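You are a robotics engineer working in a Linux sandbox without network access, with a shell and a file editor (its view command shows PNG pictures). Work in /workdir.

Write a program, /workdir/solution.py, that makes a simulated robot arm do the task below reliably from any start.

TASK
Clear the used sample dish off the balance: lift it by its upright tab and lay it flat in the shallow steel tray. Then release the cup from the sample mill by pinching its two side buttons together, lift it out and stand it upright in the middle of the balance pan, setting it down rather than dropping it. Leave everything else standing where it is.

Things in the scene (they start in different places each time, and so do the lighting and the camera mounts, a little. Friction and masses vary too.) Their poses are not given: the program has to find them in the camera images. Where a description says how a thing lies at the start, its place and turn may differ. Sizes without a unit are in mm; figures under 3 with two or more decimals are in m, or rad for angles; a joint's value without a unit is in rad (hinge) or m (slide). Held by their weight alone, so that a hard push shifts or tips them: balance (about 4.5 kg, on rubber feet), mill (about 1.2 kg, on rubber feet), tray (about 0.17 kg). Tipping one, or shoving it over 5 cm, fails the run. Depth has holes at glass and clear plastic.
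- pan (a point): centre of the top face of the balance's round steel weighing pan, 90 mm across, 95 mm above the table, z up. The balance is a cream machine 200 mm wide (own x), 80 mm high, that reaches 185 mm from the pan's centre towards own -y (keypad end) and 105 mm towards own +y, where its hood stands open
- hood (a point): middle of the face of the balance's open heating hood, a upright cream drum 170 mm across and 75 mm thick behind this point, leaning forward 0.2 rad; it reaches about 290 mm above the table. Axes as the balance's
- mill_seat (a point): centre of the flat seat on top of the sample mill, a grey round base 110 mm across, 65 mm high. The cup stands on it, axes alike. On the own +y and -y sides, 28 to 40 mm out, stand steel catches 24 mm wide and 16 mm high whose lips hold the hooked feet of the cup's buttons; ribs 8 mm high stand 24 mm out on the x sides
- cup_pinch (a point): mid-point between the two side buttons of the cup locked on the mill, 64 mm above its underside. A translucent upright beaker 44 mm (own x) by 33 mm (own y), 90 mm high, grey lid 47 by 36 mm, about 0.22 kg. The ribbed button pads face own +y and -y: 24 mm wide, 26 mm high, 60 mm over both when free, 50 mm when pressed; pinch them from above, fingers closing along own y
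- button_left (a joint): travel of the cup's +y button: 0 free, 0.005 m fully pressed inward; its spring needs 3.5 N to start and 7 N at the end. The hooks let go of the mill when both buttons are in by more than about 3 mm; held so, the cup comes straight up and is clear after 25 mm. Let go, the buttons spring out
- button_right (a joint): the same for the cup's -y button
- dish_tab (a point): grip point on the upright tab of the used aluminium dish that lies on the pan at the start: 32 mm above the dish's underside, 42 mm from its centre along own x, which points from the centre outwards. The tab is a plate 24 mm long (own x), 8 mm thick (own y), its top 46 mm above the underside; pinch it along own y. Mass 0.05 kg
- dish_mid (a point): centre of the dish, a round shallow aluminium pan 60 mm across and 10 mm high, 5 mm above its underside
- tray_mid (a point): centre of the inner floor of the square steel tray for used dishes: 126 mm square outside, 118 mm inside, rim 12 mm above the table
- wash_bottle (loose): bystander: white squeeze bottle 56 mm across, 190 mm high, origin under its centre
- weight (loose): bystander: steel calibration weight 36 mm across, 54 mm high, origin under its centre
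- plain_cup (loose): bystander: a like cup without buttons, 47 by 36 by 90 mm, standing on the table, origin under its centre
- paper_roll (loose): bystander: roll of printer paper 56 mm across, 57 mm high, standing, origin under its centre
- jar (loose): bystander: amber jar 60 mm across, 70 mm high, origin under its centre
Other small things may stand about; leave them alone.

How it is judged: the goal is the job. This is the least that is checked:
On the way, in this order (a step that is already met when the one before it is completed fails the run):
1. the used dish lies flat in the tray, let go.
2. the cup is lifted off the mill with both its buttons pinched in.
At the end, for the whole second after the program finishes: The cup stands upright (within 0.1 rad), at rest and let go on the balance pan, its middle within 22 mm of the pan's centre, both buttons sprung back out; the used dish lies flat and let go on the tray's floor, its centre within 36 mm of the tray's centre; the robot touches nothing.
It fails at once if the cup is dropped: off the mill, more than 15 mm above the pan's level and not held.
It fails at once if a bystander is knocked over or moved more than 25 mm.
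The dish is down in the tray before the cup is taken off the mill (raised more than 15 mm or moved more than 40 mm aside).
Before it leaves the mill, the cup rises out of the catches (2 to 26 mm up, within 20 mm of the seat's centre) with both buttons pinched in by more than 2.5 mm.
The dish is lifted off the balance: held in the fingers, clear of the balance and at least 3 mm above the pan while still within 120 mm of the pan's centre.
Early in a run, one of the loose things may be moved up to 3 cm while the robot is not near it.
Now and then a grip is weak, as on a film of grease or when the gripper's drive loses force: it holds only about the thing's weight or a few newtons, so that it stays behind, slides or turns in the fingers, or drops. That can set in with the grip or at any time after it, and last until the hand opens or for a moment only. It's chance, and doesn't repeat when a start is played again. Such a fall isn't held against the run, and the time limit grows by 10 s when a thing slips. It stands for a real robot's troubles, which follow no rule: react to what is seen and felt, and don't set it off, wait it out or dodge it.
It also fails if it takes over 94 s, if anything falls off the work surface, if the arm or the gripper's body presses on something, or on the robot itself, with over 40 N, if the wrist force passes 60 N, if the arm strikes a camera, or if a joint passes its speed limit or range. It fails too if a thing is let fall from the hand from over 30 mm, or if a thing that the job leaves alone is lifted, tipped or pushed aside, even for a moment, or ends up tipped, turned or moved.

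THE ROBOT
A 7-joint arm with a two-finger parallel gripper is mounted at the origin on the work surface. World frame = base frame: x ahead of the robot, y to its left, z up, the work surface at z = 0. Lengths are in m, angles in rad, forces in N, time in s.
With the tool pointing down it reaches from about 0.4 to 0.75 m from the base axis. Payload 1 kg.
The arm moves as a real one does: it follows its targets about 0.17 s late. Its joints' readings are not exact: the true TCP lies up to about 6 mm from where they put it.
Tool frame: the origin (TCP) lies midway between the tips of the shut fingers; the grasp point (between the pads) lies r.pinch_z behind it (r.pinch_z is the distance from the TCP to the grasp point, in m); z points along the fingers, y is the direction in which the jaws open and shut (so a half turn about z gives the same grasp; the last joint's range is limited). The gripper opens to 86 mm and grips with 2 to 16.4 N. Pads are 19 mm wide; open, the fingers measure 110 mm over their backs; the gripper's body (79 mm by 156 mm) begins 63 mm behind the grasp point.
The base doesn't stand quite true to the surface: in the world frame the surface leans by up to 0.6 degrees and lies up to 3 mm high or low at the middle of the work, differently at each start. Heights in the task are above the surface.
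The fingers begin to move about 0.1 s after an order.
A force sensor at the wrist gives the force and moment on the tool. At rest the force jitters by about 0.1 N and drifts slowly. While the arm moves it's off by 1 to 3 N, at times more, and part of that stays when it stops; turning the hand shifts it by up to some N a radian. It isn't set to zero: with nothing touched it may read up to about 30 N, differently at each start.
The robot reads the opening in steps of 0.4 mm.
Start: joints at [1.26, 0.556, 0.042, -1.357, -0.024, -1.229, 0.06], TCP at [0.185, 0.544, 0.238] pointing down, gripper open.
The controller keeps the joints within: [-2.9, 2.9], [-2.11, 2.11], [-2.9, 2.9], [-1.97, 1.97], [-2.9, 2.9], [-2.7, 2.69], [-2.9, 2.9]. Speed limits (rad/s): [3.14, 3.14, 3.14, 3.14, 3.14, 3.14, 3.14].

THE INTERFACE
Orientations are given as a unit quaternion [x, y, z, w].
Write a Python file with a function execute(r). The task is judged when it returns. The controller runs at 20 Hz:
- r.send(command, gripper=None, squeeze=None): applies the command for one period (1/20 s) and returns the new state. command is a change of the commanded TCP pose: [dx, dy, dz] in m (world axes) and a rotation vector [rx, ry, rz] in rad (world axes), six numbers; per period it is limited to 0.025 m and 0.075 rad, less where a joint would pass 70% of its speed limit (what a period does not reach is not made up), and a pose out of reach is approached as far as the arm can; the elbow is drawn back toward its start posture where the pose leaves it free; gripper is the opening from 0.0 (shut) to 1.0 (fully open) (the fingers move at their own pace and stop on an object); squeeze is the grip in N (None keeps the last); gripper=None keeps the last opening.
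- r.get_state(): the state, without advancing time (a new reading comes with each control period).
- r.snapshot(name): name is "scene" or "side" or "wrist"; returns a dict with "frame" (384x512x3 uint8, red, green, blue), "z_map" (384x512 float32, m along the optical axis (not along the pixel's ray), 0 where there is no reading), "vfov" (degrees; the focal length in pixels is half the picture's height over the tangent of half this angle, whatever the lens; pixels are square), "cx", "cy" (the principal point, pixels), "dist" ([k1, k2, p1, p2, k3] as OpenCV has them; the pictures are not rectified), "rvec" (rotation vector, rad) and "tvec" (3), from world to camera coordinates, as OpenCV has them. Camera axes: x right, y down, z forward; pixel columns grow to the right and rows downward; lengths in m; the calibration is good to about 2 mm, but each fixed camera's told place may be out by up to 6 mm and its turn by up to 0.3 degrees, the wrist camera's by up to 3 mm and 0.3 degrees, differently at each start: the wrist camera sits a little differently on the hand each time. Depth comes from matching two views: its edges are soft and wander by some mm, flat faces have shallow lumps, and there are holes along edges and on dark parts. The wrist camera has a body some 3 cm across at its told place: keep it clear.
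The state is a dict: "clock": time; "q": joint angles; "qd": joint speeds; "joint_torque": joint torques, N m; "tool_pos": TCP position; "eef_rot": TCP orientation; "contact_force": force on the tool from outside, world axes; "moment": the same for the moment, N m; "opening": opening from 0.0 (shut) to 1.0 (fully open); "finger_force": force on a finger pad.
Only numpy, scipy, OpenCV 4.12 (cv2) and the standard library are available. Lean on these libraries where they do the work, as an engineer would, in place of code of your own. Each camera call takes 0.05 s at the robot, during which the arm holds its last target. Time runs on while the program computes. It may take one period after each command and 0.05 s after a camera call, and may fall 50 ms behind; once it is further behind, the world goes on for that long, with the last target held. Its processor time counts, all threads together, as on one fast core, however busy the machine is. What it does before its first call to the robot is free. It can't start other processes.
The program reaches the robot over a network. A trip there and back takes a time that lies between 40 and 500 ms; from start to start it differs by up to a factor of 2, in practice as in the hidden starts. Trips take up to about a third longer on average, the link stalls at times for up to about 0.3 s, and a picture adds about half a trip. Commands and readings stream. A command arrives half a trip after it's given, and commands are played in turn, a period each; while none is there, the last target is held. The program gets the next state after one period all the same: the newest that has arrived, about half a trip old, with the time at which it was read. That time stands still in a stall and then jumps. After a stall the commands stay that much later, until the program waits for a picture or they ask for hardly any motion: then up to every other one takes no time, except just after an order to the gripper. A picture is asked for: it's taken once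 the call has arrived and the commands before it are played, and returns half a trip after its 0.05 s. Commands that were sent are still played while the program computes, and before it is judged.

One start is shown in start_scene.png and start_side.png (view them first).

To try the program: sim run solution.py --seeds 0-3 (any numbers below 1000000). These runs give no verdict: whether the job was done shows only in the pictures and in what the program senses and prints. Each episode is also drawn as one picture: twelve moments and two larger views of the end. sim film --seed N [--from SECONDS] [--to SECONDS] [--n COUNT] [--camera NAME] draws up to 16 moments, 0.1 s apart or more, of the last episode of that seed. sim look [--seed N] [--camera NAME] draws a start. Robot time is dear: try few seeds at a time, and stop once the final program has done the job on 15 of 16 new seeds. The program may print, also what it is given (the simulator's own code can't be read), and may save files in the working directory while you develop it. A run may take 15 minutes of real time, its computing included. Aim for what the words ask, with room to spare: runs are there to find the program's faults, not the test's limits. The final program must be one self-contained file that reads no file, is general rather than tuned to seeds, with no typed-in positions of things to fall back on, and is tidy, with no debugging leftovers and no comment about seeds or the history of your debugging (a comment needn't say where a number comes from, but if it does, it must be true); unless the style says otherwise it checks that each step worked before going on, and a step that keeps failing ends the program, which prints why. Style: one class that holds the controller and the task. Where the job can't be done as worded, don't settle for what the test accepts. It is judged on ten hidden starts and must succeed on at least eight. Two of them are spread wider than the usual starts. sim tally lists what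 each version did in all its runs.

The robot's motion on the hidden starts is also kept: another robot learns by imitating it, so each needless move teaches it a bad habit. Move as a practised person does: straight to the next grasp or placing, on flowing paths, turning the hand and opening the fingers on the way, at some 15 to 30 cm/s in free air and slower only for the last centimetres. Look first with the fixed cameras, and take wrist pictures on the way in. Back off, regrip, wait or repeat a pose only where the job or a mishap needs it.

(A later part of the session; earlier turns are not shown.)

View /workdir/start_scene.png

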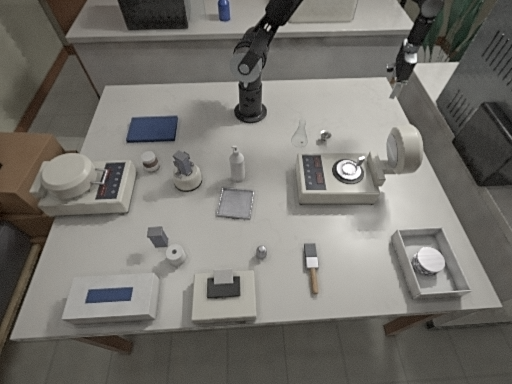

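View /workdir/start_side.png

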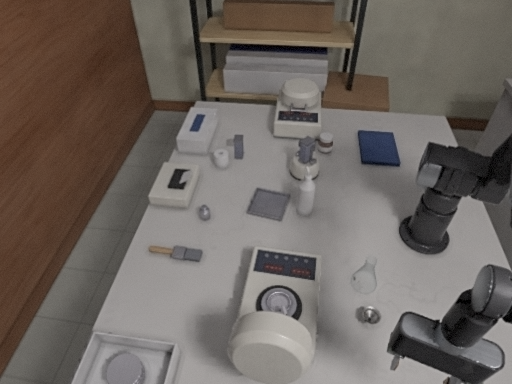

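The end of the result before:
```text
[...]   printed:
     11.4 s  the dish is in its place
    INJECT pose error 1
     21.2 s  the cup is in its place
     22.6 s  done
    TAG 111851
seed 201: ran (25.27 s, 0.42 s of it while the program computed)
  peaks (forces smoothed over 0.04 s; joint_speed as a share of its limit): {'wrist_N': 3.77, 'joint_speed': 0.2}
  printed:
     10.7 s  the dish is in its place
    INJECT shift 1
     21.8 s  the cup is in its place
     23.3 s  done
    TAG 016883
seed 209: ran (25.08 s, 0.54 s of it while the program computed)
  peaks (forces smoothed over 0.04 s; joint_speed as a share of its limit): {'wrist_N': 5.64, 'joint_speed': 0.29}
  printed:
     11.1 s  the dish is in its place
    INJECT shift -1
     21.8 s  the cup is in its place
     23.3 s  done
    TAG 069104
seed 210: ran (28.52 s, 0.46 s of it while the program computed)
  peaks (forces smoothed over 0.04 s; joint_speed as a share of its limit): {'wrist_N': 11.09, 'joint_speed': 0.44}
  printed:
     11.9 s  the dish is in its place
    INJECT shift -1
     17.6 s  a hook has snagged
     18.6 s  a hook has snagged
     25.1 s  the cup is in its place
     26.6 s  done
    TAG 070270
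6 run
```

```bash
cd /workdir && sed -n 1,560p solution.py
```

```bash
cd /workdir && sed -n 560,1130p solution.py
```

```text
"""Clear the used dish off the balance, then stand the mill's cup on the balance pan.

The fixed cameras give a rough plan of the table; a wrist picture a few centimetres short of each
grasp or placing gives the exact place.

A pose is [x, y, z, yaw, lean]: a turn about the vertical, then a lean about the turned y axis.
The hand's frame has its origin at the grasp point, x towards the wrist camera, y along the jaws
and z up the wrist. A thing's frame has its origin in the middle of its underside and lies like
the hand that holds it. Lengths are in m, angles in rad, forces in N.
"""
from functools import partial
from types import SimpleNamespace

import cv2
import numpy as np
from scipy import ndimage, optimize
from scipy.spatial import cKDTree
from scipy.spatial.transform import Rotation

UP = np.array([0.0, 0.0, 1.0])
TOOL_IN_HAND = Rotation.from_euler("x", np.pi)

# Robot
PERIOD = 0.05
START_TCP = np.array([0.185, 0.5445, 0.238])
START_YAW = 1.244
FULL_OPENING = 0.086
SQUEEZE = 16.4
SHOULDER = np.array([0.0, 0.0, 0.282])
UPPER_ARM, FOREARM = 0.453, 0.352
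WRIST_LENGTH = 0.298          # grasp point to the wrist's centre
SENSOR_HEIGHT = 0.23          # of the force sensor above the gripped cup
# Ranges that plans keep to: base, elbow, wrist roll, wrist pitch, last joint
ARM_RANGES = [(-2.0, 2.0), (0.33, 1.93), (-2.0, 2.0), (0.35, 2.4), (-2.55, 2.55)]
HAND_BOXES = [                # (low corner, high corner): body, drive, camera, wrist
    ((-0.028, -0.078, 0.063), (0.028, 0.078, 0.155)),
    ((-0.053, -0.040, 0.063), (0.000, 0.040, 0.125)),
    ((0.028, 0.000, 0.113), (0.092, 0.045, 0.160)),
    ((-0.038, -0.038, 0.155), (0.038, 0.038, 0.340)),
]

# Motion
SPEED = 0.27
TOUCH_SPEED = 0.035
CREEP_SPEED = 0.003
ACCELERATION = 0.7
TURN_RATE = 1.2
JOINT_RATE = 1.5
TRAVEL_MARGIN = 0.035         # room wanted round the hand and its load in free air
WORK_MARGIN = 0.022           # room wanted round the hand at a grasp or placing
LEAST_MARGIN = 0.005
FORCE_LIMIT = 30.0
SNAG_FORCE = 6.0              # a pull well over the cup's weight and well under the mill's
ATTEMPTS = 4

# Scene
CELL = 0.004
GRID_ORIGIN = np.array([0.0, -0.8])
GRID_SHAPE = (250, 400)
BALANCE_TOP = 0.080
PAN_HEIGHT = 0.095
PAN_RADIUS = 0.045
HOOD_FROM_PAN = (0.0, 0.122, 0.100)
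SEAT_HEIGHT = 0.065
TRAY_HALF = 0.063
BOTTLE_HEIGHT = 0.190
LID_THICKNESS = 0.008
CUP_BODY = 0.044              # across the sides that have no buttons
RIM_RADIUS = 0.0285           # of the middle of the dish's rim


def wrap(angle, period=2 * np.pi):
    return (angle + period / 2) % period - period / 2


def heading(yaw):
    return np.array([np.cos(yaw), np.sin(yaw), 0.0])


def rotation(pose):
    """The orientation of one pose or of several."""
    return Rotation.from_euler("ZY", np.asarray(pose)[..., 3:])


def shifted(pose, offset):
    return pose + np.r_[offset, 0.0, 0.0]


def spread(points, centre):
    """Horizontal distances of points from a centre."""
    return np.linalg.norm(points[..., :2] - centre[:2], axis=-1)


def between(values, low, high):
    return (values > low) & (values < high)


def box_distance(points, low, high):
    return np.linalg.norm(np.maximum(np.maximum(low - points, points - high), 0), axis=-1)


def bounding_rectangle(points):
    """Centre, length, width and lengthwise direction of points as seen from above."""
    centre, (a, b), degrees = cv2.minAreaRect(points[:, :2].astype(np.float32))
    return np.array(centre), max(a, b), min(a, b), np.radians(degrees + (90 if b > a else 0))


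def fit_plane(points, tolerances):
    """(a, b, c) of z = a x + b y + c, dropping points beyond each tolerance in turn."""
    design = np.c_[points[:, :2], np.ones(len(points))]
    plane = np.array([0.0, 0.0, np.median(points[:, 2])])
    for tolerance in tolerances:
        close = np.abs(design @ plane - points[:, 2]) < tolerance
        plane = np.linalg.lstsq(design[close], points[close, 2], rcond=None)[0]
    return plane


def plane_normal(plane):
    normal = np.r_[-plane[:2], 1.0]
    return normal / np.linalg.norm(normal)


def height_above(points, plane):
    return points[..., 2] - points[..., :2] @ plane[:2] - plane[2]


def polyline(corners, step=0.0005):
    corners = np.array(corners)
    return np.vstack([np.linspace(a, b, int(np.linalg.norm(b - a) / step) + 2)
                      for a, b in zip(corners, corners[1:])])


class BalanceLoader:
    """The arm's controller, its sight and the task."""

    def __init__(self, robot):
        self.robot = robot
        # grip: the grasp point. width: the jaws' gap on it. opening: the gap to come and go with.
        # top: length, width and height of its top face. box: its bounds. edge: half the length of
        # its underside. hover: the height at which it pauses over its place. margin: the room to
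        # keep while carrying it. section: its outline in x and z within +-slice of its middle, as
        # the wrist camera sees it. pose, tilt: how it was last seen.
        self.dish = SimpleNamespace(
            name="dish", grip=np.array([-0.042, 0.0, 0.032]), width=0.008, opening=0.040,
            top=(0.024, 0.008, 0.046), box=((-0.054, -0.03, 0.0), (0.03, 0.03, 0.046)),
            edge=0.028, hover=0.06, margin=0.05, slice=0.003, pose=None, tilt=0.0,
            section=polyline([(-0.054, 0.046), (-0.030, 0.046), (-0.030, 0.010), (-0.025, 0.003),
                              (0.024, 0.003), (0.027, 0.010), (0.030, 0.010)]))
        self.cup = SimpleNamespace(
            name="cup", grip=np.array([0.0, 0.0, 0.064]), width=0.050, opening=0.082,
            top=(0.047, 0.036, 0.090), box=((-0.03, -0.033, 0.0), (0.03, 0.033, 0.090)),
            edge=0.022, hover=0.035, margin=0.035, slice=0.012, pose=None, tilt=0.0,
            section=polyline([(-0.0235, 0.090), (0.0235, 0.090), (0.0235, 0.083)]))
        self.pan = self.tray = self.seat = None   # poses of the pan, tray floor and mill seat
        self.scene_error = None           # the scene camera's offset, once the wrist has seen the pan
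        self.clutter = np.empty((0, 3))   # points on what stands on the table
        self.obstacles = self.clutter
        self.hold = None                  # (thing, grasp point in its frame, hand's lean to it)
        self.grip_width = 0.0             # the jaws' gap that the present grip should have
        self.button_axis = None           # the line through the cup's buttons
        self.recheck_dish = False         # set if the cup has fallen near the tray
        self.rays = {}                    # each camera's pixel rays
        self.camera = None                # how the wrist camera sits on the hand
        self.trip = 0.0                   # the network's round trip
        self.opening = FULL_OPENING
        self.state = self.unloaded = robot.get_state()
        # Commands add up from the commanded start pose, from which the idle arm sags a little.
        self.tcp, self.tool = START_TCP, Rotation.from_euler("z", START_YAW) * TOOL_IN_HAND
        self.pose = np.r_[START_TCP + robot.pinch_z * UP, START_YAW, 0.0]

    # ------------------------------------------------------------------ the task

    def run(self):
        try:
            self.survey()
            self.transfer(self.dish)
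            self.transfer(self.cup)
            if self.recheck_dish:
                self.transfer(self.dish)
            self.withdraw()
        except RuntimeError as error:
            self.report(f"stopped: {error}")
        else:
            self.report("done")

    def report(self, text):
        print(f"{self.state['clock']:5.1f} s  {text}")

    def transfer(self, thing):
        """Bring the thing to its place, picking it up afresh after a mishap."""
        for _ in range(ATTEMPTS):
            self.approach(thing)
            if self.is_in_place(thing) or (self.pick(thing) and self.carry(thing)
                                           and self.set_down(thing)):
                self.report(f"the {thing.name} is in its place")
                return
        raise RuntimeError(f"the {thing.name} is not in its place after {ATTEMPTS} attempts")

    def approach(self, thing):
        """Come to just above the thing and measure where it is."""
        self.update_obstacles(thing)
        if self.is_lying(thing):
            return    # it has just been measured from above, a better view than the leaning hand's
        self.travel(self.hover(self.choose_grasp(thing), 0.075), thing.opening)
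        view = self.look()
        if not self.locate(thing, view, 0.06):
            view = self.search(thing, thing.pose)
        if self.scene_error is None:
            self.measure_pan(view)
            self.update_obstacles(thing)

    def pick(self, thing):
        """Go down to the thing and grip it; False if the grip is not as it should be."""
        grasp = self.choose_grasp(thing)
        if spread(grasp, self.pose) > 0.065 or np.abs(grasp - self.pose)[3:].max() > 0.5:
            self.travel(self.hover(grasp, 0.075), thing.opening)
            self.settle()
            self.unloaded = self.state
        if self.is_locked(thing):
            # The hand strays by some mm when its joints reverse, enough to snag a hook on its
            # catch. Ending low and easing up to the buttons gets that over before the grip.
            self.follow(self.descent(shifted(grasp, -0.006 * UP), 0.045), slow_end=0.0)
            self.wait(0.1)
            self.glide(0.006 * UP, 0.3)
        else:
            self.follow(self.descent(grasp, 0.04), slow_end=0.005)
        self.wait(0.15)
        self.set_jaws(0.0)
        if thing is self.dish and spread(thing.pose, self.pan) < PAN_RADIUS:
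            self.resurvey()
        self.wait_for_jaws()
        if self.is_locked(thing):
            self.centre_jaws()
        on_body = thing is self.cup and abs(self.button_axis @ heading(grasp[3] + np.pi / 2)) < 0.5
        self.grip_width = CUP_BODY if on_body else thing.width
        if abs(self.gap() - self.grip_width) > 0.003 or self.state["finger_force"] < 0.6 * SQUEEZE:
            self.report(f"poor grip on the {thing.name}: {self.gap() * 1000:.1f} mm, "
                        f"{self.state['finger_force']:.1f} N")
            self.let_go(thing)
            if self.is_lying(thing):
                self.search(thing, grasp)
            return False
        self.hold = (thing, thing.grip, grasp[4] - self.facing(thing.pose, grasp[3])[4])
        return True

    def centre_jaws(self):
        """Give way along the jaws until they press both of the locked cup's buttons alike."""
        across = heading(self.pose[3] + np.pi / 2)
        for _ in range(3):
            push = self.load() @ across
            if abs(push) < 4.0:
                return
            self.glide(across * np.clip(push / 5000, -0.002, 0.002), 0.15)
            self.settle()

    def unlatch(self):
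        """Ease the pinched cup's hooks past the lips of the catches; False if they will not pass.

        The command stays within a few millimetres of the seat until the hand has followed it, so
        that a snagged hook does not hoist the mill. The moment tells which hook it is.
        """
        seated, level = self.pose.copy(), self.state["tool_pos"][2]
        across = heading(self.pose[3] + np.pi / 2)
        for _ in range(3):
            deadline = self.state["clock"] + self.trip + 1.5
            while self.load()[2] > -SNAG_FORCE and self.state["clock"] < deadline:
                if self.state["tool_pos"][2] > level + 0.005:
                    return True
                rise = min(0.018 * PERIOD, level + 0.008 - self.tcp[2])
                self.command(shifted(self.pose, max(rise, 0) * UP))
            self.glide((level + 0.004 - self.tcp[2]) * UP, 0.1)
            self.wait(0.2)
            moment = (self.state["moment"] - self.unloaded["moment"]) @ heading(self.pose[3])
            side = np.sign(SENSOR_HEIGHT * self.load() @ across - moment)
            self.report("a hook has snagged")
            self.glide(-0.002 * side * across, 0.2)
            self.settle()
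        self.follow([self.pose, seated], slow_end=0.01)
        self.let_go(self.cup)
        return False

    def carry(self, thing):
        """Lift the thing and bring it above its place; False if it is lost on the way."""
        locked = self.is_locked(thing)
        self.update_obstacles(thing)
        goal = self.hover(self.choose_placing(thing), thing.hover)
        path = self.route(goal, 0.032 if locked else 0.015)
        if locked:
            if not self.unlatch():
                return False
            path = np.vstack([self.pose, path[np.argmax(path[:, 2] > self.pose[2]):]])

        def trouble():
            over_mill = locked and spread(self.state["tool_pos"], self.seat) < 0.02
            return not self.is_held() or (over_mill and self.load()[2] < -1.5 * SNAG_FORCE)

        if self.follow(path, slow_start=0.01, stop_if=trouble):
            return True
        self.recover(thing)
        return False

    def set_down(self, thing):
        """Put the thing down in its place and let go; False if it does not end up there."""
        view = self.look()
        if not self.is_held():
            self.recover(thing)
            return False
        self.measure_hold(thing, view)
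        if thing is self.dish:
            self.measure_tray(view)
        place = self.place_for(thing, self.pose[3])
        arc = self.levelling(thing, place)
        self.follow(np.vstack([self.descent(arc[0], 0.02), arc]),
                    slow_end=0.006 + 0.5 * np.linalg.norm(arc[-1, :3] - arc[0, :3]),
                    stop_if=lambda: not self.is_held() or self.load()[2] > 15.0)
        self.feel_for_support(thing)
        self.let_go(thing)
        thing.pose = place
        if not self.locate(thing, self.look(), 0.1):
            self.search(thing, place)
        return self.is_in_place(thing)

    def feel_for_support(self, thing):
        """Creep down until the thing is borne by what lies under it."""
        for _ in range(round(0.010 / CREEP_SPEED / PERIOD)):
            arrived = self.state["tool_pos"][2] < self.tcp[2] + 0.004
            if self.load()[2] > (1.3 if arrived else 4.0) or not self.is_held():
                return
            self.command(shifted(self.pose, -CREEP_SPEED * PERIOD * UP))
        self.report(f"no support felt under the {thing.name}")

    def let_go(self, thing):
        self.hold = None
        self.set_jaws(thing.opening)
        self.wait_for_jaws()

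    def withdraw(self):
        self.follow(self.descent(self.pose, 0.04, self.hover(self.pose, 0.08))[::-1], slow_start=0.005)
        self.settle()

    def recover(self, thing):
        """After a slip: lower whatever the fingers have caught on, open them and find the thing."""
        self.report(f"the {thing.name} has slipped or stuck")
        where = self.measured_pose()
        if self.gap() > 0.02:
            self.settle()
            for _ in range(60):
                if self.load()[2] > -SNAG_FORCE:
                    break
                self.command(shifted(self.pose, -TOUCH_SPEED * PERIOD * UP))
        self.let_go(thing)
        if not self.locate(thing, self.look(), np.inf):
            self.search(thing, thing.pose if spread(where, thing.pose) < 0.08 else where)
        self.recheck_dish |= bool(thing is self.cup and spread(thing.pose, self.tray) < 0.15)

    def search(self, thing, where):
        """Look down where the scene camera shows something new, then at and round the given place."""
        around = [where[:2] + offset for offset in ((0, 0), (0.12, 0), (0, -0.15), (0, 0.15), (-0.12, 0))]
        for spot in self.new_things(thing, where)[:2] + around:
            poses = np.array([np.r_[np.r_[spot, height] - back * heading(yaw), yaw, 0.0]
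                              for height in (0.16, 0.2, 0.25, 0.32) for back in (0.03, -0.03, 0.09)
                              for yaw in (self.pose[3], np.arctan2(spot[1], spot[0]))])
            usable = self.reachable(poses) & (self.clearance(poses, FULL_OPENING) > TRAVEL_MARGIN)
            if usable.any():
                self.travel(poses[usable][0], FULL_OPENING)
                view = self.look()
                if self.locate(thing, view, np.inf):
                    return view
        raise RuntimeError(f"the {thing.name} is not to be found lying so that it can be gripped")

    def is_held(self):
        return self.gap() > self.grip_width - 0.0045

    def is_locked(self, thing):
        return thing is self.cup and spread(thing.pose, self.seat) < 0.04 and not self.is_lying(thing)

    @staticmethod
    def is_lying(thing):
        return thing.tilt > 1.0

    def is_in_place(self, thing):
        place, limit = (self.tray, 0.028) if thing is self.dish else (self.pan, 0.016)
        return (spread(thing.pose, place) < limit and abs(thing.pose[2] - place[2]) < 0.005
                and thing.tilt < 0.07)

    # ------------------------------------------------------------------ choosing poses

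    def hand_pose(self, thing_pose, hold=None):
        """Where the hand is when the thing it holds is at the given pose."""
        _, grip, lean = hold or self.hold
        return np.r_[thing_pose[:3] + rotation(thing_pose).apply(grip),
                     thing_pose[3], thing_pose[4] + lean]

    def hover(self, pose, height):
        """A pose above the given one; over the pan it also keeps back from the leaning hood."""
        back = 0.35 * height * (spread(pose, self.pan) < 0.12)
        return shifted(pose, height * UP - back * heading(self.pan[3] + np.pi / 2))

    def place_for(self, thing, yaw):
        if thing is self.dish:
            return np.r_[self.tray[:3] + 0.010 * heading(yaw), yaw, 0.0]
        return np.r_[self.pan[:3], yaw, 0.0]

    def pose_costs(self, poses, opening):
        """Penalties for hand poses that are cramped or out of reach, there or just above."""
        above = np.array([self.hover(pose, 0.07) for pose in poses])
        usable = self.reachable(poses) & self.reachable(above)
        room = np.zeros(len(poses))
        if usable.any():
            room[usable] = np.minimum(self.clearance(poses[usable], opening),
                                      self.clearance(above[usable], opening))
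        return np.where(room > LEAST_MARGIN, 200 * np.maximum(WORK_MARGIN - room, 0)
                        + 20 * np.maximum(TRAVEL_MARGIN - room, 0), np.inf)

    def placings(self, thing, hold, yaw):
        """Hand poses that put the thing in its place, and the cost of each, coming from a yaw."""
        poses = np.array([self.hand_pose(self.place_for(thing, yaw + turn), hold)
                          for turn in np.linspace(-np.pi, np.pi, 25)])
        costs = self.pose_costs(poses, thing.opening) + np.abs(poses[:, 3] - yaw)
        if thing is self.dish:
            costs += 0.6 * np.abs(wrap(poses[:, 3] - self.cup.pose[3], np.pi))
        return poses, costs

    def choose_placing(self, thing):
        poses, costs = self.placings(thing, self.hold, self.pose[3])
        if np.isinf(costs.min()):
            raise RuntimeError(f"no room or reach to put the {thing.name} down")
        return poses[costs.argmin()]

    @staticmethod
    def facing(pose, yaw):
        """The pose of a thing that is alike at both ends, told from the end nearest to `yaw`."""
        return np.r_[pose[:3], yaw, pose[4] * np.sign(np.cos(yaw - pose[3]))]

    def choose_grasp(self, thing):
        """The grasp with the least turn and lean that leaves room here and at the thing's place."""
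        holds, poses = [], []
        # The cup can be gripped from either end and, once it stands free, across its body too.
        turns = 1 if thing is self.dish else 2 if self.is_locked(thing) or thing.tilt > 0.05 else 4
        for turn in np.arange(turns) * 2 * np.pi / turns:
            nearest = wrap(thing.pose[3] + turn - self.pose[3])
            for yaw in self.pose[3] + np.array([nearest, nearest - np.copysign(2 * np.pi, nearest)]):
                seen = self.facing(thing.pose, yaw)
                for lean in np.arange(-9, 10) * 0.1:
                    if abs(lean - seen[4]) < (1.65 if self.is_lying(thing) else 0.55):
                        holds.append((thing, thing.grip, lean - seen[4]))
                        poses.append(self.hand_pose(seen, holds[-1]))
        poses = np.array(poses)
        leans = np.maximum(np.abs(poses[:, 4]), np.abs([hold[2] for hold in holds]))
        costs = self.pose_costs(poses, thing.opening) + np.abs(poses - self.pose)[:, 3:].sum(1) + 2 * leans
        best, least = None, np.inf
        for index in np.argsort(costs):
            if costs[index] >= least:
                break
            total = costs[index] + 0.5 * self.placings(thing, holds[index], poses[index, 3])[1].min()
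            if total < least:
                best, least = poses[index], total
        if best is None:
            raise RuntimeError(f"no room or reach to grasp and place the {thing.name}")
        return best

    def levelling(self, thing, place):
        """Hand poses that lay the thing flat about its low edge, should it hang turned in the grip."""
        _, grip, lean = self.hold
        tilt = self.pose[4] - lean
        edge = np.array([np.copysign(thing.edge, tilt), 0.0, 0.0])
        pivot = place[:3] + rotation(place).apply(edge) + min(0.02 * abs(tilt), 0.003) * UP
        # The hand leans along as far as there is room; for the rest the thing swivels in the pads.
        leans = np.linspace(lean, self.pose[4], 6)
        ends = np.array([self.hand_pose(place, (thing, grip, value)) for value in leans])
        usable = np.isfinite(self.pose_costs(ends, thing.opening))
        usable &= np.abs(leans) < abs(self.pose[4]) + 0.5
        final = leans[usable][0] if usable.any() else self.pose[4]
        return np.array([
            np.r_[pivot + rotation(np.r_[place[:4], tilt * (1 - t)]).apply(grip - edge),
                  place[3], self.pose[4] + t * (final - self.pose[4])] for t in np.linspace(0, 1, 12)])

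    @staticmethod
    def arm_angles(poses):
        """Rough base, elbow and three wrist joint angles for each pose, with the elbow up."""
        hands = rotation(poses)
        wrist = poses[:, :3] + hands.apply(WRIST_LENGTH * UP) - SHOULDER
        span = np.linalg.norm(wrist, axis=1)
        base = np.arctan2(wrist[:, 1], wrist[:, 0])
        elbow = np.arccos(np.clip((span ** 2 - UPPER_ARM ** 2 - FOREARM ** 2)
                                  / (2 * UPPER_ARM * FOREARM), -1, 1))
        droop = np.arctan2(UPPER_ARM * np.sin(elbow), FOREARM + UPPER_ARM * np.cos(elbow))
        forearm = Rotation.from_euler("ZY", np.c_[base, np.arccos(wrist[:, 2] / span) + droop])
        roll, pitch, spin = (forearm.inv() * hands * Rotation.from_euler("y", np.pi)).as_euler("ZYZ").T
        upright_spin = base - poses[:, 3]
        return np.c_[base, elbow, roll, pitch, upright_spin + wrap(spin - upright_spin)]

    def reachable(self, poses):
        return between(self.arm_angles(poses), *np.transpose(ARM_RANGES)).all(1)

    @staticmethod
    def hand_boxes(opening):
        half = opening / 2
        return HAND_BOXES + [((-0.011, half, -0.012), (0.011, half + 0.014, 0.063)),
                             ((-0.011, -half - 0.014, -0.012), (0.011, -half, 0.063))]

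    def clearance(self, poses, opening, hold=None):
        """For each pose, the distance from the hand and what it holds to the nearest obstacle."""
        points = self.obstacles
        points = points[((points > poses[:, :3].min(0) - (0.2, 0.2, 0.12))
                         & (points < poses[:, :3].max(0) + (0.2, 0.2, 1.0))).all(1)]
        offsets = points[None] - poses[:, None, :3]
        index, other = np.nonzero((offsets[..., 0] ** 2 + offsets[..., 1] ** 2 < 0.17 ** 2)
                                  & (offsets[..., 2] > (-0.12 if hold else -0.05)))
        local = np.einsum("ni,nij->nj", offsets[index, other], rotation(poses).as_matrix()[index])
        distances = [box_distance(local, *box) for box in self.hand_boxes(opening)]
        if hold:
            thing, grip, lean = hold
            distances.append(box_distance(Rotation.from_euler("y", lean).apply(local) + grip, *thing.box))
        room = np.full(len(poses), 0.06)
        np.minimum.at(room, index, np.min(distances, axis=0))
        return room

    # ------------------------------------------------------------------ paths

    @staticmethod
    def curve(start, first, second, end, count=40):
        """A cubic Bezier curve between two poses, the hand turning evenly along it."""
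        t = np.linspace(0, 1, count)[:, None]
        places = ((1 - t) ** 3 * start[:3] + 3 * t * (1 - t) ** 2 * first
                  + 3 * t ** 2 * (1 - t) * second + t ** 3 * end[:3])
        return np.hstack([places, start[3:] + (end[3:] - start[3:]) * t * t * (3 - 2 * t)])

    def descent(self, goal, straight, start=None):
        """A path that swings in above the goal and ends going straight down."""
        start = self.pose if start is None else start
        above = shifted(goal, np.clip(start[2] - goal[2] - 0.01, 0, straight) * UP)
        third = (start[2] - above[2]) / 3 * UP
        return np.vstack([self.curve(start, start[:3] - third, above[:3] + third, above, 20),
                          np.linspace(above, goal, 20)[1:]])

    def route(self, goal, rise, opening=None):
        """The shortest arch to the goal that keeps clear, going straight up by `rise` at first."""
        start = shifted(self.pose, rise * UP)
        span = (goal - start)[:3] * (1, 1, 0)
        side = np.cross(UP, span) / (np.linalg.norm(span) + 1e-9)
        opening = opening or self.gap()
        margin = self.hold[0].margin if self.hold else TRAVEL_MARGIN
        ends = self.clearance(np.array([start, goal]), opening, self.hold) - 0.003
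        arches = []
        for lift in (0.015, 0.04, 0.07, 0.1, 0.14, 0.18, 0.23):
            top = max(start[2], goal[2]) + lift
            for swing in (0.0, 0.04, -0.04, 0.08, -0.08, 0.13, -0.13, 0.19, -0.19):
                for inset in (0.25, 0.0):
                    first = np.r_[start[:2], top] + inset * span * (rise == 0) + swing * side
                    second = np.r_[goal[:2], top] - inset * span + swing * side
                    arch = self.curve(start, first, second, goal)
                    steps = np.linalg.norm(np.diff(arch[:, :3], axis=0), axis=1)
                    arches.append((np.r_[0, steps.cumsum()], arch))
        best, least = None, np.inf
        for run, arch in sorted(arches, key=lambda item: item[0][-1]):
            if run[-1] >= least:
                break
            if not self.reachable(arch[2:-2]).all():
                continue
```

```text
                continue
            # Near its ends a path need only draw away from what is close there.
            wanted = np.minimum(ends[0] + 0.15 * run, ends[1] + 0.15 * (run[-1] - run))
            wanted = np.minimum(wanted[1::2], margin)
            room = self.clearance(arch[1::2], opening, self.hold)
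            cost = run[-1] + 15 * max((wanted - room).max(), 0)
            if cost < least and (room > np.minimum(wanted, 2 * LEAST_MARGIN)).all():
                best, least = arch, cost
        if best is not None:
            return np.vstack([np.linspace(self.pose, start, 12)[:-1], best])
        if rise > 0.12:
            raise RuntimeError("no clear path")
        return self.route(goal, rise + 0.06, opening)

    def travel(self, goal, opening):
        """Move the empty hand to the goal, first drawing it off whatever is between its fingers."""
        rise = 0.0
        for thing in (self.dish, self.cup):
            grip = thing.pose[:3] + rotation(thing.pose).apply(thing.grip)
            if spread(grip, self.pose) < 0.05:
                rise = max(rise, grip[2] + thing.top[2] - thing.grip[2] + 0.018 - self.pose[2])
        path = self.route(goal, rise, max(opening, self.opening))
        self.follow(path, jaws=(rise, opening), slow_start=0.0 if rise else None)

    # ------------------------------------------------------------------ control

    def measured_pose(self):
        tool = Rotation.from_quat(self.state["eef_rot"])
        yaw, lean, _ = (tool * TOOL_IN_HAND).as_euler("ZYX")
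        return np.r_[self.state["tool_pos"] - tool.apply(UP) * self.robot.pinch_z, yaw, lean]

    def gap(self):
        return self.state["opening"] * FULL_OPENING

    def load(self):
        """The force on the hand over what it read at the last wrist picture, taken in free air."""
        return self.state["contact_force"] - self.unloaded["contact_force"]

    def command(self, pose, **gripper):
        tool = rotation(pose) * TOOL_IN_HAND
        tcp = pose[:3] + tool.apply(UP) * self.robot.pinch_z
        change = np.r_[tcp - self.tcp, (tool * self.tool.inv()).as_rotvec()]
        self.state = self.robot.send(change, **gripper)
        self.pose, self.tcp, self.tool = pose.copy(), tcp, tool

    def set_jaws(self, opening, pose=None):
        self.opening = opening
        self.command(self.pose if pose is None else pose,
                     gripper=opening / FULL_OPENING, squeeze=SQUEEZE)

    def follow(self, path, slow_start=None, slow_end=None, jaws=None, stop_if=None):
        """Run along a path, at touching speed for `slow_start` and `slow_end` metres at its ends.

        jaws = (distance, opening) sets the jaws on the way. Returns False if `stop_if` cut it short.
        """
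        path = np.array(path)
        steps = np.diff(path, axis=0)
        # A step that turns the hand or a joint much counts as longer, so that it takes longer.
        joint_steps = np.abs(np.diff(self.arm_angles(path), axis=0)).max(1)
        lengths = np.max([np.linalg.norm(steps[:, :3], axis=1),
                          np.linalg.norm(steps[:, 3:], axis=1) * SPEED / TURN_RATE,
                          joint_steps * SPEED / JOINT_RATE], axis=0)
        marks = np.r_[0, np.cumsum(lengths + 1e-9)]
        run = np.linspace(0, marks[-1], 400)
        middle = (run[1:] + run[:-1]) / 2
        speed = np.full_like(middle, SPEED)
        for slow, distance in ((slow_start, middle), (slow_end, marks[-1] - middle)):
            speed = np.minimum(speed, np.sqrt(2 * ACCELERATION * distance))
            if slow is not None:
                speed = np.minimum(speed, TOUCH_SPEED + 4.0 * np.maximum(distance - slow, 0))
        times = np.r_[0, np.cumsum(np.diff(run) / speed)]
        progress = np.interp(np.arange(0, times[-1] + 2 * PERIOD, PERIOD), times, run)
        poses = np.column_stack([np.interp(progress, marks, column) for column in path.T])
        poses = ndimage.uniform_filter1d(poses, 3, axis=0, mode="nearest")
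        for index, (pose, distance) in enumerate(zip(poses, progress)):
            if jaws and distance >= jaws[0]:
                self.set_jaws(jaws[1], pose)
                jaws = None
            else:
                self.command(pose)
            if stop_if and stop_if():
                return False
            if np.linalg.norm(self.load()) > FORCE_LIMIT:
                for earlier in poses[index::-1][:round((self.trip + 0.4) / PERIOD)]:
                    self.command(earlier)
                raise RuntimeError("the hand has run into something")
        return True

    def glide(self, offset, seconds):
        """A small move at an even pace."""
        count = round(seconds / PERIOD)
        for _ in range(count):
            self.command(shifted(self.pose, offset / count))

    def wait(self, seconds):
        for _ in range(round(seconds / PERIOD)):
            self.command(self.pose)

    def wait_until_steady(self, reading, tolerance, delay):
        """Hold still until the last command has been felt and the reading has stopped changing."""
        since = self.state["clock"] + self.trip + delay
        history = []
        while self.state["clock"] < since + 1.5:
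            self.command(self.pose)
            now = self.state["clock"]
            history.append((now, reading()))
            earlier = [value for then, value in history if then < now - 0.08]
            if now >= since and earlier and np.linalg.norm(reading() - earlier[-1]) < tolerance:
                return

    def settle(self):
        self.wait_until_steady(lambda: np.array(self.state["tool_pos"]), 0.0005, 0.2)

    def wait_for_jaws(self):
        """Hold still until the jaws have reached their opening or come to rest on something."""
        closing = self.opening < self.gap()
        deadline = self.state["clock"] + self.trip + 1.0
        while self.state["clock"] < deadline and abs(self.gap() - self.opening) > 0.004 and not (
                closing and self.state["finger_force"] > 1.0):
            self.command(self.pose)
        if closing:
            self.wait_until_steady(self.gap, 0.0005, -self.trip)

    # ------------------------------------------------------------------ pictures

    def cloud(self, picture):
        """A picture's pixels as world points, and which of them have a depth."""
        depth = picture["z_map"]
        rows, columns = depth.shape
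        key = (picture["vfov"], picture["cx"], picture["cy"])
        if key not in self.rays:
            focal = rows / 2 / np.tan(np.radians(picture["vfov"]) / 2)
            matrix = np.array([[focal, 0, picture["cx"]], [0, focal, picture["cy"]], [0, 0, 1]])
            pixels = np.mgrid[:columns, :rows].T.reshape(-1, 1, 2).astype(np.float32)
            rays = cv2.undistortPoints(pixels, matrix, np.asarray(picture["dist"]))
            self.rays[key] = np.dstack([rays.reshape(rows, columns, 2), np.ones_like(depth)])
        to_world = Rotation.from_rotvec(picture["rvec"]).as_matrix().astype(np.float32)
        points = (self.rays[key] * depth[..., None]).reshape(-1, 3) - np.float32(picture["tvec"])
        return (points @ to_world).reshape(rows, columns, 3), depth > 0

    def level(self, picture):
        """A fixed camera's points over the table, z being the height above it."""
        points, seen = self.cloud(picture)
        points = points[seen & self.on_grid(points)]
        table = points[(np.abs(points[:, 2]) < 0.03) & between(spread(points, SHOULDER), 0.25, 0.8)]
        points[:, 2] = height_above(points, fit_plane(table[::5], (0.015, 0.007, 0.004, 0.004)))
        return points[points[:, 2] > -0.01]

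    def calibrate_wrist(self, picture):
        """Note how the wrist camera sits on the hand, and its error, from the open fingers' pads."""
        hand = Rotation.from_quat(self.state["eef_rot"]) * TOOL_IN_HAND
        origin = self.measured_pose()[:3]
        turn = Rotation.from_rotvec(picture["rvec"])
        points, seen = self.cloud(picture)
        local = (points[seen] - origin) @ hand.as_matrix()
        pads = local[(np.abs(local) < (0.014, 0.055, 0.009)).all(1)]
        faces = [pads[(np.abs(pads[:, 0]) < 0.005) & (pads[:, 1] * side > 0), 1] for side in (-1, 1)]
        if min(map(len, faces)) < 20:
            raise RuntimeError("the wrist camera does not see the fingers")
        error = np.array([np.percentile(pads[:, 0], 90) - 0.009,
                          np.mean([np.median(face) for face in faces]), 0.0])
        self.camera = SimpleNamespace(turn=turn * hand, grasp=turn.apply(origin) + picture["tvec"],
                                      error=error)

    def look(self):
        """A wrist picture: world points, the same in the hand's frame, and which are of the scene."""
        picture = self.robot.snapshot("wrist")
        self.state = self.unloaded = self.robot.get_state()
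        to_world = Rotation.from_rotvec(picture["rvec"]).inv()
        hand = (to_world * self.camera.turn).as_matrix().astype(np.float32)
        origin = np.float32(to_world.apply(self.camera.grasp - picture["tvec"]))
        points, seen = self.cloud(picture)
        points -= hand @ np.float32(self.camera.error)
        local = (points - origin) @ hand
        close = seen & (local[..., 2] > -0.02)
        seen[close] = np.min([box_distance(local[close], *box)
                              for box in self.hand_boxes(self.gap())], axis=0) > 0.001
        return SimpleNamespace(points=points, local=local, seen=seen,
                               eye=to_world.apply(-np.asarray(picture["tvec"])))

    # ------------------------------------------------------------------ the fixed cameras' survey

    def survey(self):
        scene = self.robot.snapshot("scene")
        started = self.robot.get_state()["clock"]
        side, wrist = self.robot.snapshot("side"), self.robot.snapshot("wrist")
        self.state = self.unloaded = self.robot.get_state()
        self.trip = max((self.state["clock"] - started) / 2 - 0.05, 0.06) / 1.5
        self.calibrate_wrist(wrist)
        points = self.level(scene)
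        self.pan = self.find_pan(points)
        self.dish.pose = self.find_dish(points)
        self.cup.pose = self.find_cup(points)
        self.seat = self.cup.pose.copy()
        self.tray = self.find_tray(scene, points, SHOULDER, 0.85)
        if self.tray is None:
            raise RuntimeError("no tray in sight")
        self.add_clutter(points)
        self.add_clutter(self.level(side))

    def resurvey(self):
        """Look the table over again, as something may have been moved since the start."""
        scene = self.robot.snapshot("scene")
        points = self.level(scene)
        self.add_clutter(points - self.scene_error)
        tray = self.find_tray(scene, points, shifted(self.tray, self.scene_error), 0.045)
        if tray is not None:
            self.tray = shifted(tray, -self.scene_error)

    @staticmethod
    def cells(points):
        return tuple(((points[:, :2] - GRID_ORIGIN) / CELL).astype(int).T)

    @staticmethod
    def on_grid(points):
        return between(points[..., :2], GRID_ORIGIN, GRID_ORIGIN + CELL * (np.array(GRID_SHAPE) - 1)).all(-1)

    def cell_means(self, points, values):
        """Maps of the mean value in each cell of the table, and of the cells that have one."""
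        counts, sums = np.zeros((2, *GRID_SHAPE), np.float32)
        np.add.at(counts, self.cells(points), 1)
        np.add.at(sums, self.cells(points), values)
        return sums / np.maximum(counts, 1), np.float32(counts > 0)

    def find_pan(self, points):
        """The pan of the balance whose hood stands open, from the outline of the balance's top."""
        top = points[np.abs(points[:, 2] - BALANCE_TOP) < 0.008]
        mask = np.zeros(GRID_SHAPE, np.uint8)
        mask[self.cells(top)] = 1
        mask = cv2.morphologyEx(mask, cv2.MORPH_CLOSE, np.ones((3, 3)))
        mask = cv2.morphologyEx(mask, cv2.MORPH_OPEN, np.ones((5, 5)))
        labels = ndimage.label(mask)[0][self.cells(top)]
        tall = points[between(points[:, 2], 0.2, 0.3)]
        best, most = None, 50
        for label in np.flatnonzero(np.bincount(labels)[1:] > 500) + 1:
            centre, length, width, direction = bounding_rectangle(top[labels == label])
            if abs(length - 0.28) > 0.04 or abs(width - 0.2) > 0.03:
                continue
            for back in (direction, direction + np.pi):
                pan = np.r_[centre, PAN_HEIGHT] + (0.185 - length / 2) * heading(back)
                hood = np.sum(spread(tall, pan + 0.15 * heading(back)) < 0.09)
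                if hood > most:
                    best, most = np.r_[pan, back - np.pi / 2, 0.0], hood
        if best is None:
            raise RuntimeError("no balance with an open hood in sight")
        return best

    def find_dish(self, points):
        """The dish on the pan, turned as its tab shows."""
        tab = points[between(spread(points, self.pan), 0.015, 0.068)
                     & between(points[:, 2] - PAN_HEIGHT, 0.018, 0.052)]
        if len(tab) < 3:
            raise RuntimeError("no dish on the pan")
        near = np.linalg.norm(tab[:, None, :2] - tab[None, :, :2], axis=2) < 0.012
        tab = tab[near[(near @ (tab[:, 2] - PAN_HEIGHT) ** 2).argmax()]].mean(0)
        yaw = np.arctan2(self.pan[1] - tab[1], self.pan[0] - tab[0])
        return np.r_[self.pan[:3], yaw, 0.0]

    def find_cup(self, points):
        """The cup on the mill: a small lid at the right height with the mill's top round it."""
        lid_height = SEAT_HEIGHT + self.cup.top[2]
        lids = points[np.abs(points[:, 2] - lid_height) < 0.006]
        seats = points[between(points[:, 2] - SEAT_HEIGHT, -0.02, 0.006)]

        def count(among, radius):
            return cKDTree(among[:, :2]).query_ball_point(lids[:, :2], radius, return_length=True)

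        scores = (np.minimum(2 * count(lids, 0.03) - count(lids, 0.06), count(seats, 0.056))
                  + 0.1 * count(lids, 0.015))
        if not len(lids) or scores.max() < 40:
            raise RuntimeError("no cup on the mill in sight")
        lid = lids[spread(lids, lids[scores.argmax()]) < 0.04]
        centre = np.r_[lid[:, :2].mean(0), SEAT_HEIGHT]
        upper = points[(spread(points, centre) < 0.04) & (points[:, 2] > SEAT_HEIGHT + 0.06)] - centre
        boxes = (((-0.022, -0.017, 0.084), (0.022, 0.017, 0.1)), ((-0.011, -0.029, 0.05), (0.011, 0.029, 0.078)))

        def misfit(yaw):
            local = Rotation.from_euler("z", -yaw).apply(upper)
            return np.minimum(np.min([box_distance(local, *box) for box in boxes], axis=0), 0.004).sum()

        return np.r_[centre, min(np.linspace(0, np.pi, 36, endpoint=False), key=misfit), 0.0]

    def find_tray(self, picture, points, centre, radius):
        """The tray: a square with a sharp outline that stands a few millimetres proud of the table."""
        grey = cv2.cvtColor(picture["frame"], cv2.COLOR_RGB2GRAY).astype(np.float32)
        contrast = cv2.morphologyEx(np.log(grey + 10), cv2.MORPH_GRADIENT, np.ones((3, 3)))
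< truncated lines 287-300 >
...e-4
        for yaw in np.radians(np.arange(0, 90, 15)):
            out = np.maximum(np.abs(u * np.cos(yaw) + v * np.sin(yaw)),
                             np.abs(v * np.cos(yaw) - u * np.sin(yaw))) - TRAY_HALF
            inside = mean_over(out < 0, heights)
            step = inside - mean_over(between(out, 0.004, 0.02), heights)
            outline = mean_over(between(out, -0.008, 0.004), edges) - 0.07
            scores = np.nan_to_num(step.clip(min=0) * outline) * (allowed & (inside < 0.009))
            peak = np.unravel_index(scores.argmax(), GRID_SHAPE)
            if scores[peak] > most:
                best, most = np.r_[places[peak], 0.003, yaw, 0.0], scores[peak]
        return best

    def standing(self, points, least):
        """A thinned cloud of what stands on the table, but for the robot, the hood and stray points.

        The mill's seat and the pan are left bare. `least` is the number of points to believe a voxel.
        """
        robot = (spread(points, SHOULDER) < 0.2) | (
            (spread(points, self.pose) < 0.15) & (points[:, 2] > self.pose[2] - 0.07))
        cup = (spread(points, self.seat) < 0.06) & (points[:, 2] > SEAT_HEIGHT + 0.02)
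        dish = (spread(points, self.pan) < 0.075) & (points[:, 2] > BALANCE_TOP + 0.005)
        hood = (spread(points, self.hood().mean(0)) < 0.13) & (points[:, 2] > 0.135)
        points = points[between(points[:, 2], 0.02, 0.22) & (spread(points, SHOULDER) < 0.95)
                        & ~(robot | cup | dish | hood)]
        voxels = np.int32((points - np.r_[GRID_ORIGIN, 0]) / 0.012) @ (200 * 200, 200, 1)
        _, first, counts = np.unique(voxels, return_index=True, return_counts=True)
        points = points[first[counts >= least]]
        return points[cKDTree(points).query_ball_point(points, 0.025, return_length=True) >= 3]

    def add_clutter(self, points):
        points = self.standing(points, 3)
        # The wash bottle's spout is too thin for the depth map: raise tall things to its height.
        points = np.vstack([points, points[points[:, 2] > 0.15] * (1, 1, 0) + BOTTLE_HEIGHT * UP])
        if len(self.clutter):
            points = points[cKDTree(self.clutter).query(points)[0] > 0.008]
        self.clutter = np.vstack([self.clutter, points])

    def new_things(self, thing, where):
        """Places near the given one where the scene camera shows something new, largest first."""
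        self.update_obstacles(thing)
        points = self.standing(self.level(self.robot.snapshot("scene")) - self.scene_error, 2)
        points = points[(cKDTree(self.obstacles).query(points)[0] > 0.02) & between(points[:, 2], 0.025, 0.14)
                        & (spread(points, where) < 0.28)]
        places = []
        while len(points) >= 3:
            near = max((spread(points, point) < 0.06 for point in points), key=np.sum)
            if near.sum() < 3:
                break
            places.append(points[near, :2].mean(0))
            points = points[~near]
        return places

    def hood(self):
        """Points on the open hood's face and round side."""
        angles = np.linspace(0, 2 * np.pi, 48, endpoint=False)
        rings = [(0.085, depth) for depth in np.linspace(0, 0.075, 6)] + [(0.07, 0), (0.05, 0), (0.03, 0)]
        drum = np.vstack([np.c_[radius * np.cos(angles), np.full(48, depth), radius * np.sin(angles)]
                          for radius, depth in rings])
        drum = Rotation.from_euler("x", 0.2).apply(drum) + HOOD_FROM_PAN
        return rotation(self.pan).apply(drum) + self.pan[:3]

    def update_obstacles(self, thing):
        """What to keep clear of while working on the thing: the clutter, the hood, the other thing."""
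        other = self.cup if thing is self.dish else self.dish
        block = np.stack(np.meshgrid(*np.linspace(*other.box, 6).T), axis=-1).reshape(-1, 3)
        self.obstacles = np.vstack([self.clutter, self.hood(),
                                    rotation(other.pose).apply(block) + other.pose[:3]])

    # ------------------------------------------------------------------ wrist measurements

    @staticmethod
    def top_faces(view, length, width):
        """Yield the centre, lengthwise yaw and normal of each upward face of about the given size."""
        heights = cv2.medianBlur(np.where(view.seen, view.points[..., 2], np.float32(-1)), 5)
        flat = (cv2.morphologyEx(heights, cv2.MORPH_GRADIENT, np.ones((3, 3))) < 0.0016) & view.seen
        labels = ndimage.label(flat)[0]
        sizes = np.bincount(labels.ravel())
        for label, bounds in enumerate(ndimage.find_objects(labels), 1):
            if not 30 < sizes[label] < 20000:
                continue
            window = tuple(slice(max(bound.start - 4, 0), bound.stop + 4) for bound in bounds)
            points = view.points[window]
            plane = fit_plane(points[labels[window] == label], (0.02, 0.003))
            face = points[view.seen[window] & (np.abs(height_above(points, plane)) < 0.0015)]
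            if len(face) < 30:
                continue
            normal = plane_normal(plane)
            to_world = Rotation.align_vectors([normal], [UP])[0]
            face = to_world.apply(face, inverse=True)
            centre, long, short, direction = bounding_rectangle(face)
            if not (-0.007 < long - length < 0.003 and -0.004 < short - width < 0.0045):
                continue
            # Edges that face away from the camera are eaten into; those facing it are true.
            centre = np.r_[centre, np.median(face[:, 2])]
            sight = to_world.apply(view.eye, inverse=True) - centre
            for axis, missing in ((heading(direction), length - long),
                                  (heading(direction + np.pi / 2), width - short)):
                centre -= axis * np.clip(sight @ axis / 0.02, -1, 1) * np.clip(missing / 2, 0, 0.002)
            along = to_world.apply(heading(direction))
            yield to_world.apply(centre), np.arctan2(along[1], along[0]), normal

    def locate(self, thing, view, radius):
        """Update the thing's pose if the view shows it within `radius` of where it was."""
        view = SimpleNamespace(points=view.points, eye=view.eye,
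                               seen=view.seen & (spread(view.points, thing.pose) < radius + 0.08))
        points = view.points[view.seen]
        length, width, _ = thing.top
        signs = [((length, width), self.confirm_dish)] if thing is self.dish else [
            ((length, width), self.confirm_cup),
            ((width, LID_THICKNESS), self.confirm_lying_cup),
            ((length, LID_THICKNESS), partial(self.confirm_lying_cup, button_up=True))]
        for size, confirm in signs:
            for top, yaw, normal in self.top_faces(view, *size):
                found = confirm(points[spread(points, top) < 0.095], top, yaw, normal)
                if found and spread(found[0], thing.pose) < radius:
                    origin, yaw, normal = found
                    thing.tilt = np.arccos(normal[2])
                    lean = np.arctan2(normal @ heading(yaw), normal[2]) if thing.tilt > 0.05 else 0.0
                    thing.pose = np.r_[origin, yaw, lean]
                    return True
        return False

    def confirm_dish(self, points, tab, direction, _):
        """Origin, yaw and normal of the dish, if a floor with a round rim adjoins the tab."""
        for yaw in (direction, direction + np.pi):
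            centre = tab - self.dish.grip[0] * heading(yaw)
            floor = points[spread(points, centre) < 0.015]
            if len(floor) < 50 or abs(tab[2] - np.median(floor[:, 2]) - 0.043) > 0.02:
                continue
            plane = fit_plane(floor, (0.01, 0.002))
            normal = plane_normal(plane)
            to_world = Rotation.align_vectors([normal], [UP])[0]
            local = to_world.apply(points - tab, inverse=True)
            level = np.median((floor - tab) @ normal)
            centre = -self.dish.grip[0] * heading(yaw)
            rim = local[between(local[:, 2] - level, 0.004, 0.009) & (spread(local, centre) < 0.04)]
            if len(rim) < 50 or abs(level + 0.043) > 0.005:
                continue
            centre = optimize.least_squares(lambda guess: spread(rim, guess) - RIM_RADIUS, centre[:2],
                                            loss="cauchy", f_scale=0.001, x_scale=0.01).x
            ring = rim[np.abs(spread(rim, centre) - RIM_RADIUS) < 0.003, :2] - centre
            sectors = np.unique(np.floor(np.arctan2(ring[:, 1], ring[:, 0]) * 6 / np.pi))
            if len(sectors) >= 9 and len(ring) > 0.4 * len(rim):
                along = to_world.apply(np.r_[centre, 0] / np.linalg.norm(centre))
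                origin = tab - self.dish.grip[0] * along - self.dish.top[2] * normal
                return origin, np.arctan2(along[1], along[0]), normal
        return None

    def confirm_cup(self, points, lid, yaw, normal):
        """Origin, yaw and normal of the cup, if sprung-out buttons show below the lid."""
        across = np.cross(normal, heading(yaw))
        across /= np.linalg.norm(across)
        local = (points - lid) @ np.c_[np.cross(across, normal), across, normal]
        buttons = ((np.abs(local[:, 0]) < 0.013) & between(np.abs(local[:, 1]), 0.026, 0.034)
                   & between(local[:, 2], -0.019, -0.008))
        if buttons.sum() < 15:
            return None
        self.button_axis = across
        return lid - self.cup.top[2] * (normal if normal[2] < np.cos(0.05) else UP), yaw, normal

    def confirm_lying_cup(self, points, lid, direction, _, button_up=False):
        """The cup on its side, if its buttons and base lie as they should beside the lid's edge."""
        length = self.cup.top[2] - LID_THICKNESS / 2
        depth = self.cup.top[1 if button_up else 0] / 2
        for yaw in (direction + np.pi / 2, direction - np.pi / 2):
            along, across, height = Rotation.from_euler("z", -yaw).apply(points - lid).T
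            if button_up:
                outer = (np.abs(across) < 0.012) & between(height, 0.009, 0.017)
                flank = between(np.abs(across), 0.013, 0.019) & (np.abs(height) < 0.003)
            else:
                outer = between(np.abs(across), 0.026, 0.032) & between(height, -0.015, -0.009)
                flank = (np.abs(across) < 0.01) & (height > -0.03)
            buttons = [np.sum(outer & between(along, -0.035, -0.009) & (side * across > 0)) for side in (-1, 1)]
            # Further along, the legs are slimmer than the buttons and the body gives no depth.
            misfits = np.sum((outer | flank) & between(along, -0.07, -0.046))
            base = points[(np.abs(along + length) < 0.008) & (np.abs(across) < 0.028) & (np.abs(height) < 0.01)]
            if min(*buttons, len(base)) >= 15 and sum(buttons) > 2 * misfits:
                base = base[base[:, 2] > np.median(base[:, 2]) - 0.002]
                axis = lid - np.r_[bounding_rectangle(base)[0], np.median(base[:, 2]) + 0.002]
                axis /= np.linalg.norm(axis)
                yaw = np.arctan2(axis[1], axis[0])
                self.button_axis = UP if button_up else heading(yaw + np.pi / 2)
                return lid - length * axis - depth * UP, yaw, axis
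        return None

    def measure_pan(self, view):
        """Refine the pan's place from the face that shows round the dish, and the survey with it."""
        level = (view.seen & (spread(view.points, self.pan) < 0.07)
                 & (np.abs(view.points[..., 2] - self.dish.pose[2]) < 0.002))
        face = view.points[ndimage.binary_opening(level, np.ones((3, 3)))]
        centre, radius = cv2.minEnclosingCircle(face[:, :2].copy()) if len(face) else (None, 0.0)
        if abs(radius - PAN_RADIUS) > 0.006:
            self.report("the pan's edge is unclear from close by: going by the survey")
            centre = self.pan[:2]
        self.scene_error = np.r_[self.pan[:2] - centre, 0.0]
        self.pan[:3] = *centre, self.dish.pose[2]
        self.clutter -= self.scene_error
        for pose in (self.tray, self.seat, self.cup.pose):
            pose[:3] -= self.scene_error

    def measure_tray(self, view):
        """Refine the tray's place from its rim and floor."""
        points = view.points[view.seen][::3]
        points = points[(spread(points, self.tray) < 0.115) & (points[:, 2] < 0.035)]
        floor = points[spread(points, self.tray) < 0.048]
        if len(floor) < 50:
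            raise RuntimeError("the tray's floor is hidden")
        plane = fit_plane(floor, (0.004, 0.002))
        rim = points[between(points[:, 2] - plane @ np.r_[self.tray[:2], 1], 0.005, 0.013)]

        def misses(guess):
            local = Rotation.from_euler("z", -guess[2]).apply(rim - np.r_[guess[:2], 0])
            return np.abs(local[:, :2]).max(1) - (TRAY_HALF - 0.002)

        guess = self.tray[[0, 1, 3]]
        if len(rim) > 50:
            for scale in (0.006, 0.002):
                guess = optimize.least_squares(misses, guess, loss="cauchy", f_scale=scale,
                                               x_scale=(0.01, 0.01, 0.1)).x
        if len(rim) <= 50 or np.mean(np.abs(misses(guess)) < 0.004) < 0.5:
            self.report("the tray's rim is unclear from close by: going by the survey")
            guess = self.tray[[0, 1, 3]]
        self.tray = np.r_[guess[:2], plane @ np.r_[guess[:2], 1], guess[2], 0.0]

    def measure_hold(self, thing, view):
        """Find how the thing has slid and turned between the pads, if the view shows it."""
        local = view.local[view.seen]
        reach = 0.09 if thing is self.dish else 0.05
        points = local[(np.abs(local[:, 1]) < thing.slice) & (np.linalg.norm(local, axis=1) < reach)][:, ::2]
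        if len(points) < 60 or self.hold[2] > 0.6:
            return
        points = points[::len(points) // 150 + 1]
        outline = cKDTree(thing.section)

        def misses(hold):
            x, z, lean = hold
            c, s = np.cos(lean), np.sin(lean)
            return outline.query(points @ np.array([[c, -s], [s, c]]) + (x, z))[0]

        fits = []
        for turn in (0.0, -0.35, -0.7, -1.05, 0.35):
            guess = (thing.grip[0], thing.grip[2], self.hold[2] + turn)
            fit = optimize.least_squares(misses, guess, loss="soft_l1", f_scale=0.001,
                                         x_scale=(0.01, 0.01, 0.2), max_nfev=25)
            fits.append((np.mean(fit.fun < 0.002), *fit.x))
            if fits[-1][0] > 0.85:
                break
        share, x, z, lean = max(fits)
        if share > 0.6:
            if abs(lean - self.hold[2]) > 0.1 or np.hypot(x - thing.grip[0], z - thing.grip[2]) > 0.007:
                self.report(f"the {thing.name} has shifted in the grip, turning by "
                            f"{self.hold[2] - lean:.2f} rad")
            self.hold = (thing, np.array([x, 0.0, z]), lean)


def execute(r):
    cv2.setNumThreads(1)
    BalanceLoader(r).run()
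```

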